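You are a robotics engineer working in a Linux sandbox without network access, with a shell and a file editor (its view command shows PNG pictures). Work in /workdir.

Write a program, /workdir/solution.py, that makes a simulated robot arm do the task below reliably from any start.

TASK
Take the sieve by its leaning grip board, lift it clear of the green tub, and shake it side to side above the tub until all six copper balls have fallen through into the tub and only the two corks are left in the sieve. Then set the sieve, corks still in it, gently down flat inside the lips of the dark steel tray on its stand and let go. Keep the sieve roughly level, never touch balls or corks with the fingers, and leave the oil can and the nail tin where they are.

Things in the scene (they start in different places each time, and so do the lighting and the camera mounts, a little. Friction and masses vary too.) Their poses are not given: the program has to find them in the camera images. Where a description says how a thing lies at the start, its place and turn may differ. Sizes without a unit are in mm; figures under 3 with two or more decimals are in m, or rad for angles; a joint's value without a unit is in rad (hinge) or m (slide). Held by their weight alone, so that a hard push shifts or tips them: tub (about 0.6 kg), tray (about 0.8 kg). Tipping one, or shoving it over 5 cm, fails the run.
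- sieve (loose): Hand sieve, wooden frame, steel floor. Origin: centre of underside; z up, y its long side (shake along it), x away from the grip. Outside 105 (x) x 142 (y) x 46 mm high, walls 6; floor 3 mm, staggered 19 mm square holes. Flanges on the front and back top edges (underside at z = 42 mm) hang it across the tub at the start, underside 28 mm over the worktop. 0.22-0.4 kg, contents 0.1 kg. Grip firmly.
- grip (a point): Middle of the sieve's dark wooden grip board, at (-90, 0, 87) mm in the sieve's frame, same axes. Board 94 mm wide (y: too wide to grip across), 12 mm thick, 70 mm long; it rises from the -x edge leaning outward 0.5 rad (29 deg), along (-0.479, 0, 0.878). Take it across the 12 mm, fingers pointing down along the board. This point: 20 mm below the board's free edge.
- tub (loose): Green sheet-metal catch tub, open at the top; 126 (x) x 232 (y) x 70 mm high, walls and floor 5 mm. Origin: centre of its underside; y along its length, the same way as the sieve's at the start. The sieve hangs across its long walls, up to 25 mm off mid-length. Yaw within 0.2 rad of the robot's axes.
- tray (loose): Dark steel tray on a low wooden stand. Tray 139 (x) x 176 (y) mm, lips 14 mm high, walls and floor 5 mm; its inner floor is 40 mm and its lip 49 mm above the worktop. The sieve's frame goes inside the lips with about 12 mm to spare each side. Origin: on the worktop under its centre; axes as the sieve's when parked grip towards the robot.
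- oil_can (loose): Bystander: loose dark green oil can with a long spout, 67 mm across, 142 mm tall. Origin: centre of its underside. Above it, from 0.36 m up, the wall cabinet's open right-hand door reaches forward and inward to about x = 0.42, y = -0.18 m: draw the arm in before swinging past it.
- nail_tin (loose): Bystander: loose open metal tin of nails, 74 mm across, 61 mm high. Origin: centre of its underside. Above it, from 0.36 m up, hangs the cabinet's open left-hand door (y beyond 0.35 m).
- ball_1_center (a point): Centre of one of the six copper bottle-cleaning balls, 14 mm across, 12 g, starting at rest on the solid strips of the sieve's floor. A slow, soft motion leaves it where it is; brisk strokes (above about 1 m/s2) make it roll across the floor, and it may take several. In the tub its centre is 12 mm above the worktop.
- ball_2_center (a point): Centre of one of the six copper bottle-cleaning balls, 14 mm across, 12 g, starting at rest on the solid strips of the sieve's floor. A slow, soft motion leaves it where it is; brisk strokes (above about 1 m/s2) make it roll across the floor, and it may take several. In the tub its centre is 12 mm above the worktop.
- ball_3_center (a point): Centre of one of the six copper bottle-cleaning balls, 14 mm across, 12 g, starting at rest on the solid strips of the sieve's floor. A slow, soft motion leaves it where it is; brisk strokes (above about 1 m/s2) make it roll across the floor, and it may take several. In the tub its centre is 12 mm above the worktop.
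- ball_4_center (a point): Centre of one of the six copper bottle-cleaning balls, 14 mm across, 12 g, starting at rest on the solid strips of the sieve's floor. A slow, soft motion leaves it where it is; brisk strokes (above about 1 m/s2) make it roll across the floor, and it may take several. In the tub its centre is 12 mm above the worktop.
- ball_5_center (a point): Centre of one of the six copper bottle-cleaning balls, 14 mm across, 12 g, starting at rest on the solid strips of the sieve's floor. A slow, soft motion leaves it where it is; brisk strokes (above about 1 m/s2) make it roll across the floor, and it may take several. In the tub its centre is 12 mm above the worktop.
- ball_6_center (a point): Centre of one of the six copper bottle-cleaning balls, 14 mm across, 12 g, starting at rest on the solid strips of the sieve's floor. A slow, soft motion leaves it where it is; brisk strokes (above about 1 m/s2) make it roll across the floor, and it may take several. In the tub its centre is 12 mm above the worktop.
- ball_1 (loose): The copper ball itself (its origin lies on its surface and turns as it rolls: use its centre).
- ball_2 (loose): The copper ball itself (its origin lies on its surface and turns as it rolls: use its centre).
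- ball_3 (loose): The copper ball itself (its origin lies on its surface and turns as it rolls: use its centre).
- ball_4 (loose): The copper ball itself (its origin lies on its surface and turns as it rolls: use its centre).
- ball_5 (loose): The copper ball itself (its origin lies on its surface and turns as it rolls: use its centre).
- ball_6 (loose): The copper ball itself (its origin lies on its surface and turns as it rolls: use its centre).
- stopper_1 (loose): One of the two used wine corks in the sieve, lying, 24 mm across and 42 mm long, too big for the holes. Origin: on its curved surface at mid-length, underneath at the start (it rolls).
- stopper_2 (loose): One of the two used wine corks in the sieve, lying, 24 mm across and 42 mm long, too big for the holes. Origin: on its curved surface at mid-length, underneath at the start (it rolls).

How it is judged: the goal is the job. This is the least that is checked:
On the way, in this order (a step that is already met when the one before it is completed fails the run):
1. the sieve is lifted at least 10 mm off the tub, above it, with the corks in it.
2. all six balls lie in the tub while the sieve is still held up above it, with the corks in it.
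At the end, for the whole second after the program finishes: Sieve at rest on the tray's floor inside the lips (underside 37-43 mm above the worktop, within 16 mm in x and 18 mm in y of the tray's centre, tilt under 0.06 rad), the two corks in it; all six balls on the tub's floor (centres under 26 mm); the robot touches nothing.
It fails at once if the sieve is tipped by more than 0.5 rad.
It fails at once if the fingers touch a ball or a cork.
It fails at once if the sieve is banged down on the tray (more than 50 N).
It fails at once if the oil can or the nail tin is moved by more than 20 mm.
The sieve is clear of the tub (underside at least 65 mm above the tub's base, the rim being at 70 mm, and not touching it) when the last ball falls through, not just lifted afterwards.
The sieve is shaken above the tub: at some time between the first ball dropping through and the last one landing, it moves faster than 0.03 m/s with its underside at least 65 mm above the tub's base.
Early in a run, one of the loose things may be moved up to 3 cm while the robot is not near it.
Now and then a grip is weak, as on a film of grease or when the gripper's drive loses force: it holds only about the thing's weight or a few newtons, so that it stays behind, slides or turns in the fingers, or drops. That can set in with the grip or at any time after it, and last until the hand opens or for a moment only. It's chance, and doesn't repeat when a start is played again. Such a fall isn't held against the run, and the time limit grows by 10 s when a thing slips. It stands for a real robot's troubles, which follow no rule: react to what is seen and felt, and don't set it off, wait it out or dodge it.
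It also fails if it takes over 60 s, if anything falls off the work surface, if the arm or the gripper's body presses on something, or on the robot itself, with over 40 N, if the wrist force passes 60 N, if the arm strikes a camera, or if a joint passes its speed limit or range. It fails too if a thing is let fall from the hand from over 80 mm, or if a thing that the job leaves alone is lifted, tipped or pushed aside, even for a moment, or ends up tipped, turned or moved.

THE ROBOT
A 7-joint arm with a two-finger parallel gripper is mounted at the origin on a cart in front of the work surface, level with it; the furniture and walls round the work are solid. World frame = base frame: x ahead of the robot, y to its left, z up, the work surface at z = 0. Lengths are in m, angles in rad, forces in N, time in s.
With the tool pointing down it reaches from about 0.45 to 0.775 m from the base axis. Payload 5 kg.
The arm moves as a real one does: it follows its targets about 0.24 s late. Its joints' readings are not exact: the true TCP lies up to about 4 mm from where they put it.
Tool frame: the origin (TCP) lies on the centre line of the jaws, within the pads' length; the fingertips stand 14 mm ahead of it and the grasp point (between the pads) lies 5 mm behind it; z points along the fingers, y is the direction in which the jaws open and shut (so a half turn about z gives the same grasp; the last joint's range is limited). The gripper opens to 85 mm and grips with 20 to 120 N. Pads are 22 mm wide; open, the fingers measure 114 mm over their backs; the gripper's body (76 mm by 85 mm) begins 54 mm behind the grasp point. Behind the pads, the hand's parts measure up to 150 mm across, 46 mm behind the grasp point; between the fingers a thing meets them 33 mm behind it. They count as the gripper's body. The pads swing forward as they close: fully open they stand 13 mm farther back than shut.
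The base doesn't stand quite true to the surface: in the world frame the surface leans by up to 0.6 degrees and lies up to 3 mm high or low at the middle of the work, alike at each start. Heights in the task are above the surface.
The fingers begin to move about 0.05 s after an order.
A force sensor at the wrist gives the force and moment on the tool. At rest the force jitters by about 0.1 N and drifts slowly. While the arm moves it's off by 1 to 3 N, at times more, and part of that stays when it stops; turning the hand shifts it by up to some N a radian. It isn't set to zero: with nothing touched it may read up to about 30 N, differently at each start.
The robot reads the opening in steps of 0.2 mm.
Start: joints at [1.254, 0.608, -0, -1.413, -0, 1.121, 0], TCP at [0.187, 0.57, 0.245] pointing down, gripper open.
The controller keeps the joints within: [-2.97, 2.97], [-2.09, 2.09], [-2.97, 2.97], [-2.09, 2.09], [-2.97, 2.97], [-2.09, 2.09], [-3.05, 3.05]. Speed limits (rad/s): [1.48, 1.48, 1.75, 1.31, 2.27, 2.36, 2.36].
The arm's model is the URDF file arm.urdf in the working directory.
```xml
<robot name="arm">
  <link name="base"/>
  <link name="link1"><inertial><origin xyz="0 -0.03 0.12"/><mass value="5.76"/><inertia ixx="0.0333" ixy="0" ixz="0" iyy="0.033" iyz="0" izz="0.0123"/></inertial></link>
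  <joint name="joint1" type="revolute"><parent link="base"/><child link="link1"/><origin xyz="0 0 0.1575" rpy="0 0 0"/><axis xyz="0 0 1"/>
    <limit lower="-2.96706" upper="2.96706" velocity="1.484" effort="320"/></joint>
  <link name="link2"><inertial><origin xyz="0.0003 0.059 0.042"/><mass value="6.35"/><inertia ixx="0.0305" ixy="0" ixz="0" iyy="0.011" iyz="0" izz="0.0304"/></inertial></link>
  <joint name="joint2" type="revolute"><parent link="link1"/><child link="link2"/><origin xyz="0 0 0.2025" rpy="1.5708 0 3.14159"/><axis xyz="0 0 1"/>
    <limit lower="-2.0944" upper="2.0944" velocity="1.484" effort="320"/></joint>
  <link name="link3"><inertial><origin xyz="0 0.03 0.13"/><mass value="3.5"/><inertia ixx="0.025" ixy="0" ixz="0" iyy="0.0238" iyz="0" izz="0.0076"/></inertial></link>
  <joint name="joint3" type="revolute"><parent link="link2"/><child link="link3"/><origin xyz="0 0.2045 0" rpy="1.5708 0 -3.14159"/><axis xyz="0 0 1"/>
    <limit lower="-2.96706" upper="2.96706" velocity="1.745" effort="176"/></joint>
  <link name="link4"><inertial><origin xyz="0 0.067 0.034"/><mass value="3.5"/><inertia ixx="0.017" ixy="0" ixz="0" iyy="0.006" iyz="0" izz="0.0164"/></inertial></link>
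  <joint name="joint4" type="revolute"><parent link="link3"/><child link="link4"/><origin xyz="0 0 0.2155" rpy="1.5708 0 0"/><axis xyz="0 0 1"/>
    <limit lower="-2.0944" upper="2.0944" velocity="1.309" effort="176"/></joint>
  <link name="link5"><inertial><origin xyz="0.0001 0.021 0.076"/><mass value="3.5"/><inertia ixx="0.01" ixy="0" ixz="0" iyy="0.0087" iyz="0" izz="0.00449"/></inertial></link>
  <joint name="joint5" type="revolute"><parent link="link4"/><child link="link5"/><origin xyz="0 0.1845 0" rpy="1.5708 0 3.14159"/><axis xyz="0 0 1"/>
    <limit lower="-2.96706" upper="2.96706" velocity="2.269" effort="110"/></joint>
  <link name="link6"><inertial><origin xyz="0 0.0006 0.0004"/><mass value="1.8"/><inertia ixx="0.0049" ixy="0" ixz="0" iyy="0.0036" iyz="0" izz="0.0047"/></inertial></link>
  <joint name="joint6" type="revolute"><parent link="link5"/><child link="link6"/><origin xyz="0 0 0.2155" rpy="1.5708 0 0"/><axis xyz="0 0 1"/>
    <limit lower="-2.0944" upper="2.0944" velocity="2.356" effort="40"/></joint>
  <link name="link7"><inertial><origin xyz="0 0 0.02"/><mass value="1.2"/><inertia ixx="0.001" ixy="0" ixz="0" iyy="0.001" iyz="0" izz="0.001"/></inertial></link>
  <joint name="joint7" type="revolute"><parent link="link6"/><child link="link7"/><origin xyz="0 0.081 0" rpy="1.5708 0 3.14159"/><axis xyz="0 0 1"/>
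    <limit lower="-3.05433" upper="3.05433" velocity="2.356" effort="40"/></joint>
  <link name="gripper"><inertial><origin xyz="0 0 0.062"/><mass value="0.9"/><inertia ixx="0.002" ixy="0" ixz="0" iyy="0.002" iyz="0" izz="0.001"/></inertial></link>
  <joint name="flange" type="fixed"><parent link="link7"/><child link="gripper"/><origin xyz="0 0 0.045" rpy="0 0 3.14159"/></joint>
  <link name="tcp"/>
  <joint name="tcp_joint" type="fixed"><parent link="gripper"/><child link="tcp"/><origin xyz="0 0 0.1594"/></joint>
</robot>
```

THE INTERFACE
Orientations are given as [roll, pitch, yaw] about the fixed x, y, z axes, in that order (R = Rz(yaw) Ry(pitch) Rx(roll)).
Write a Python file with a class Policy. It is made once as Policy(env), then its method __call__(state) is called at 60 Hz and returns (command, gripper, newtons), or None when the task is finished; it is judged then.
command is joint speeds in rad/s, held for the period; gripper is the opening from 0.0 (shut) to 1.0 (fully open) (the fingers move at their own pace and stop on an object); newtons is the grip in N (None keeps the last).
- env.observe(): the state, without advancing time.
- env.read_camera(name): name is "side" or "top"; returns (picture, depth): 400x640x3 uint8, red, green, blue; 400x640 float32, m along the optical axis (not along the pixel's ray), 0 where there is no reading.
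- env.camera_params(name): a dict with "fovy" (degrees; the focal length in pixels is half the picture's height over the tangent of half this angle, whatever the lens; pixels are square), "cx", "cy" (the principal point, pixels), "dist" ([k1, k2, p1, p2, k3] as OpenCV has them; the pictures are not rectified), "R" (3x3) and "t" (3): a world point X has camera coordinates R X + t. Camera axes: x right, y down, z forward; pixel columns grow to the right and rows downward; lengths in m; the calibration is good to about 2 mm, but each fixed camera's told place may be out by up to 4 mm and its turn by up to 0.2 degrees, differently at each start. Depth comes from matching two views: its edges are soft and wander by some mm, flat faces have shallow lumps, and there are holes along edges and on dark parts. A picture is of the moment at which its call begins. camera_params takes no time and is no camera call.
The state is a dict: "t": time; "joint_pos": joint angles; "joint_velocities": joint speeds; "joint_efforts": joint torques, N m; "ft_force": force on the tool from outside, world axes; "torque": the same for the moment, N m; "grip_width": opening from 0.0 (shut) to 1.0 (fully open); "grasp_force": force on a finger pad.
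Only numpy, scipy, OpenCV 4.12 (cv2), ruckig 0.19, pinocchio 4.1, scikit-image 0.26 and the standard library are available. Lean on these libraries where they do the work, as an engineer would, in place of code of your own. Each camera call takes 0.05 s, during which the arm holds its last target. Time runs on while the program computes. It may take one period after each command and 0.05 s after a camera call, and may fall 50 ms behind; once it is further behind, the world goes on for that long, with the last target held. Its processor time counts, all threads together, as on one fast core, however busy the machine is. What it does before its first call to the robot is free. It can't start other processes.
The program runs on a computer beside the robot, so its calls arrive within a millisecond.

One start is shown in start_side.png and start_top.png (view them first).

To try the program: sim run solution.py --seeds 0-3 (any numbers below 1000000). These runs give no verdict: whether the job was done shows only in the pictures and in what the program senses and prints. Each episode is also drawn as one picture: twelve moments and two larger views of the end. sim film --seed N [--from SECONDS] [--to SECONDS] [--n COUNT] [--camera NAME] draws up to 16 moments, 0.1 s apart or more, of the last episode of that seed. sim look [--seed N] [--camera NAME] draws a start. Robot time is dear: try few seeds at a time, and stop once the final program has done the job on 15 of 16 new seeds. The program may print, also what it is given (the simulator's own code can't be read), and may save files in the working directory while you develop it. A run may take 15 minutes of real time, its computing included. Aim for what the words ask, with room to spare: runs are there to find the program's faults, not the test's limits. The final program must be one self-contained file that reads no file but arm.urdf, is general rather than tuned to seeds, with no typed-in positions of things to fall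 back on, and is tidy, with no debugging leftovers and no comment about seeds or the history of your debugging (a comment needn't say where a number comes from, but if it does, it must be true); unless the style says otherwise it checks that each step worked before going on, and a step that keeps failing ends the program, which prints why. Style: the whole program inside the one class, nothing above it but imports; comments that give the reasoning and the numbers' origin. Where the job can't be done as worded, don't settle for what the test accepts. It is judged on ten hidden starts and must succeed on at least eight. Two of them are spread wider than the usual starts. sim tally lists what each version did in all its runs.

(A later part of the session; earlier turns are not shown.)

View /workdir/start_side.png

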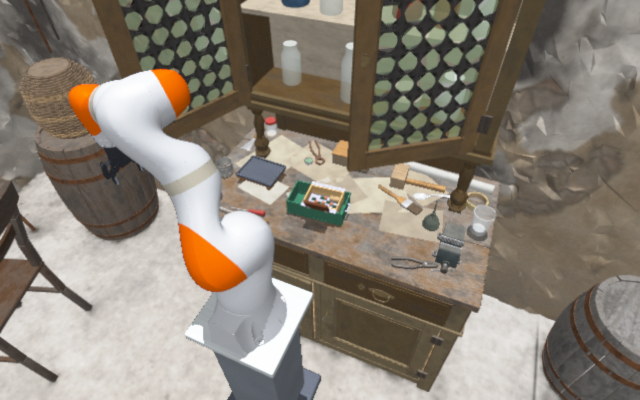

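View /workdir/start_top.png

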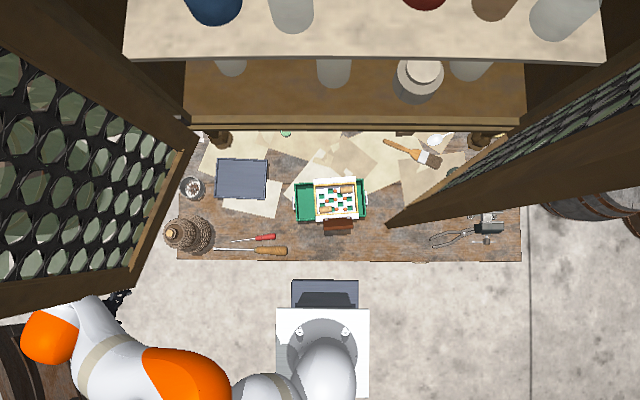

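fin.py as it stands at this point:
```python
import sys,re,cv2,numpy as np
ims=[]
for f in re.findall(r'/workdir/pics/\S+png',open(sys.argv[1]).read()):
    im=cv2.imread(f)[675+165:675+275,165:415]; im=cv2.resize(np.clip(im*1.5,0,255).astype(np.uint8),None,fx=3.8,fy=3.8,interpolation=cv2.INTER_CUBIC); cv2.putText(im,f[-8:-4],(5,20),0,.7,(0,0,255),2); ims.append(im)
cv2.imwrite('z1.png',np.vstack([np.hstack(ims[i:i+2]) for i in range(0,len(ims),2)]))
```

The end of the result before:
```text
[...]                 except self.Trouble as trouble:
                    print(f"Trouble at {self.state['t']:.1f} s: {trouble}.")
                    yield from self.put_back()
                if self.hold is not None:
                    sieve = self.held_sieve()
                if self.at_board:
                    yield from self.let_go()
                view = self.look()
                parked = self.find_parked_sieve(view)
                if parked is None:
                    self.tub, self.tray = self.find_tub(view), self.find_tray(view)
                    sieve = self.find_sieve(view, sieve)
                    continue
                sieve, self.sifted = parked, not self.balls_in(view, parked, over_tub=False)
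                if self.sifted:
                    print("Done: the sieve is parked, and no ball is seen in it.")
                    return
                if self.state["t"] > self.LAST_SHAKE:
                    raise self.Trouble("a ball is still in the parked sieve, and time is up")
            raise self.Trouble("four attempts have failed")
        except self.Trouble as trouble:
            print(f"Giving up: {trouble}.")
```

```bash
cd /workdir && sim run solution.py --seeds 2000-2007 | tee r.txt; python3 fin.py r.txt; sim tally | tail -2
```

```text
seed 2000: ran (29.42 s, 2.47 s of it while the program computed)
  peaks (forces smoothed over 0.04 s; joint_speed as a share of its limit): {'wrist_N': 5.49, 'joint_speed': 0.7}
  printed:
    Done: the sieve is parked, and no ball is seen in it.
seed 2001: ran (31.72 s, 3.14 s of it while the program computed)
  peaks (forces smoothed over 0.04 s; joint_speed as a share of its limit): {'wrist_N': 8.3, 'joint_speed': 0.7}
  printed:
    Done: the sieve is parked, and no ball is seen in it.
seed 2002: ran (30.14 s, 2.88 s of it while the program computed)
  peaks (forces smoothed over 0.04 s; joint_speed as a share of its limit): {'wrist_N': 6.86, 'joint_speed': 0.7}
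  printed:
    Done: the sieve is parked, and no ball is seen in it.
seed 2003: ran (30.72 s, 3.06 s of it while the program computed)
  peaks (forces smoothed over 0.04 s; joint_speed as a share of its limit): {'wrist_N': 9.59, 'joint_speed': 0.7}
  printed:
    Done: the sieve is parked, and no ball is seen in it.
seed 2004: ran (29.93 s, 3.2 s of it while the program computed)
  peaks (forces smoothed over 0.04 s; joint_speed as a share of its limit): {'wrist_N': 5.38, 'joint_speed': 0.7}
  printed:
    Done: the sieve is parked, and no ball is seen in it.
seed 2005: ran (29.53 s, 3.35 s of it while the program computed)
  peaks (forces smoothed over 0.04 s; joint_speed as a share of its limit): {'wrist_N': 5.5, 'joint_speed': 0.7}
  printed:
    Done: the sieve is parked, and no ball is seen in it.
seed 2006: ran (28.71 s, 2.27 s of it while the program computed)
  peaks (forces smoothed over 0.04 s; joint_speed as a share of its limit): {'wrist_N': 5.53, 'joint_speed': 0.7}
  printed:
    Done: the sieve is parked, and no ball is seen in it.
seed 2007: ran (31.16 s, 3.26 s of it while the program computed)
  peaks (forces smoothed over 0.04 s; joint_speed as a share of its limit): {'wrist_N': 6.35, 'joint_speed': 0.7}
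  printed:
    Done: the sieve is parked, and no ball is seen in it.
seed 2000 drawn, picture: /workdir/pics/film_85_2000.png
seed 2001 drawn, picture: /workdir/pics/film_85_2001.png
seed 2002 drawn, picture: /workdir/pics/film_85_2002.png
seed 2003 drawn, picture: /workdir/pics/film_85_2003.png
seed 2004 drawn, picture: /workdir/pics/film_85_2004.png
seed 2005 drawn, picture: /workdir/pics/film_85_2005.png
seed 2006 drawn, picture: /workdir/pics/film_85_2006.png
seed 2007 drawn, picture: /workdir/pics/film_85_2007.png
8 run
version 13, dev.py: 4 runs, on seeds 10,20-21,1012; peak wrist force 15 N, highest fall 71 mm, largest shift of a thing to be left alone 0 mm
version 14, solution.py as it stands: 8 runs, on seeds 2000-2007; peak wrist force 10 N, highest fall 80 mm, largest shift of a thing to be left alone 0 mm
```

View /workdir/z1.png

```bash
cd /workdir && grep -n "SIFTING" dev.py | head -3; sim tally --help | head -20; cat wrap.py; ls -t logs | head
```

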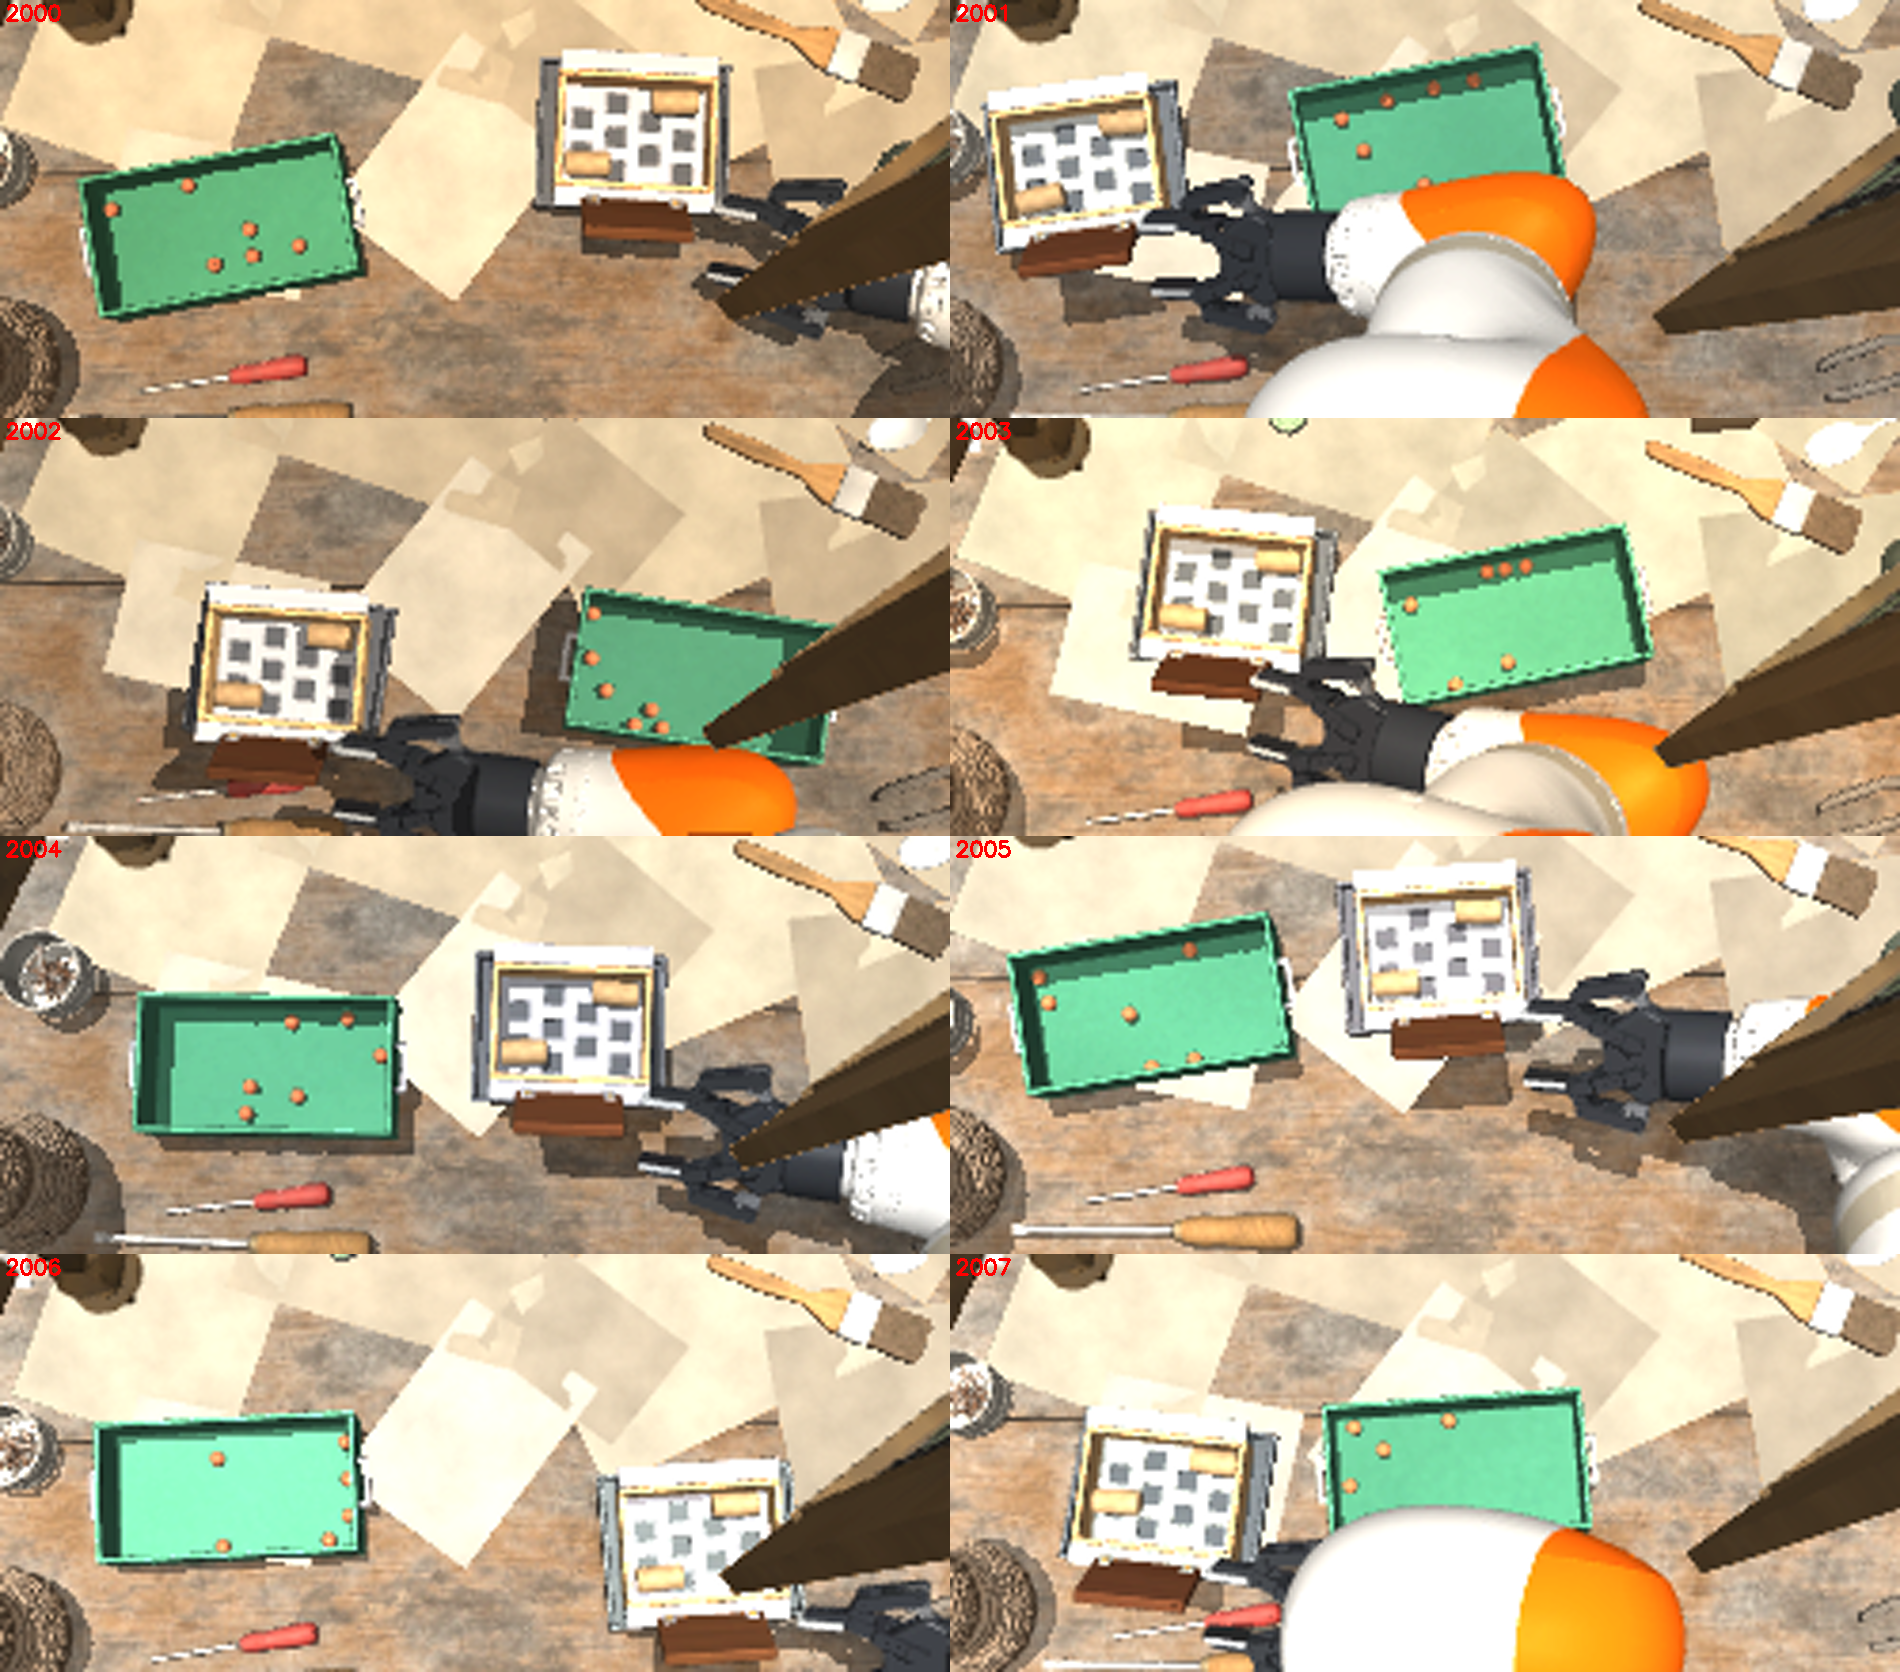

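```text
42:    SIFTING, CARRY = 0.078, 0.088
581:        lifted = row(sieve, self.CARRY if self.sifted else self.SIFTING)
582:        shake = lifted if self.sifted else row(self.tub, self.SIFTING)
usage: sim tally [-h] [program]

positional arguments:
  program

options:
  -h, --help  show this help message and exit


import pickle, time, traceback
Base = Policy
FAULT = []
class Policy(Base):
    def __init__(s, env):
        s.log=[]; s.marks=[]; s.pics=[]; s.name=f'logs/{time.time_ns()%10**8}.pkl'
        rc=env.read_camera
        class E:
            camera_params=staticmethod(env.camera_params); observe=staticmethod(env.observe)
            @staticmethod
            def read_camera(n):
                r=rc(n); s.pics.append(dict(t=s.state['t'],n=n,im=r[0],dep=r[1],q=s.state['joint_pos'],hold=s.hold,tub=s.tub,tray=s.tray)); return r
        super().__init__(E)
    def mark(s,tag,*a):
        with np.printoptions(precision=4,suppress=True,linewidth=200):
            print('%.2f'%s.state['t'],tag,*[np.round(x,4) if not isinstance(x,(str,bool,type(None))) else x for x in a])
        s.marks.append((s.state['t'],tag))
    def __call__(s,st):
        try: r=super().__call__(st)
        except Exception: print(traceback.format_exc()); r=None
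        if FAULT and r is not None:
            tag,delay,width=FAULT[int(s.env.camera_params('top')['t'][2]*1e6)%len(FAULT)]
            t0=[t for t,m in s.marks if m==tag]
            if t0 and st['t']>t0[0]+delay and not getattr(s,'over',False):
                if not hasattr(s,'over'): print('FAULT',tag,delay,width,st['t']); s.over=False
                if r[1]>.25: s.over=True
                elif st['t']<t0[0]+delay+.35: r=(r[0],width/85,20)
        s.log.append(np.r_[st['t'],st['joint_pos'],s.target,st['ft_force'],st['torque'],st['grip_width'],st['grasp_force'],st['joint_efforts']])
        if r is None:
            print(s.name,'T=%.1f'%st['t'])
            pickle.dump(dict(log=np.array(s.log),marks=s.marks,pics=s.pics,cams={n:s.env.camera_params(n) for n in('top','side')}),open(s.name,'wb'))
        return r
56969189.pkl
58246382.pkl
88850085.pkl
58220709.pkl
99911833.pkl
44354899.pkl
71786403.pkl
64456963.pkl
26298913.pkl
71762500.pkl
```

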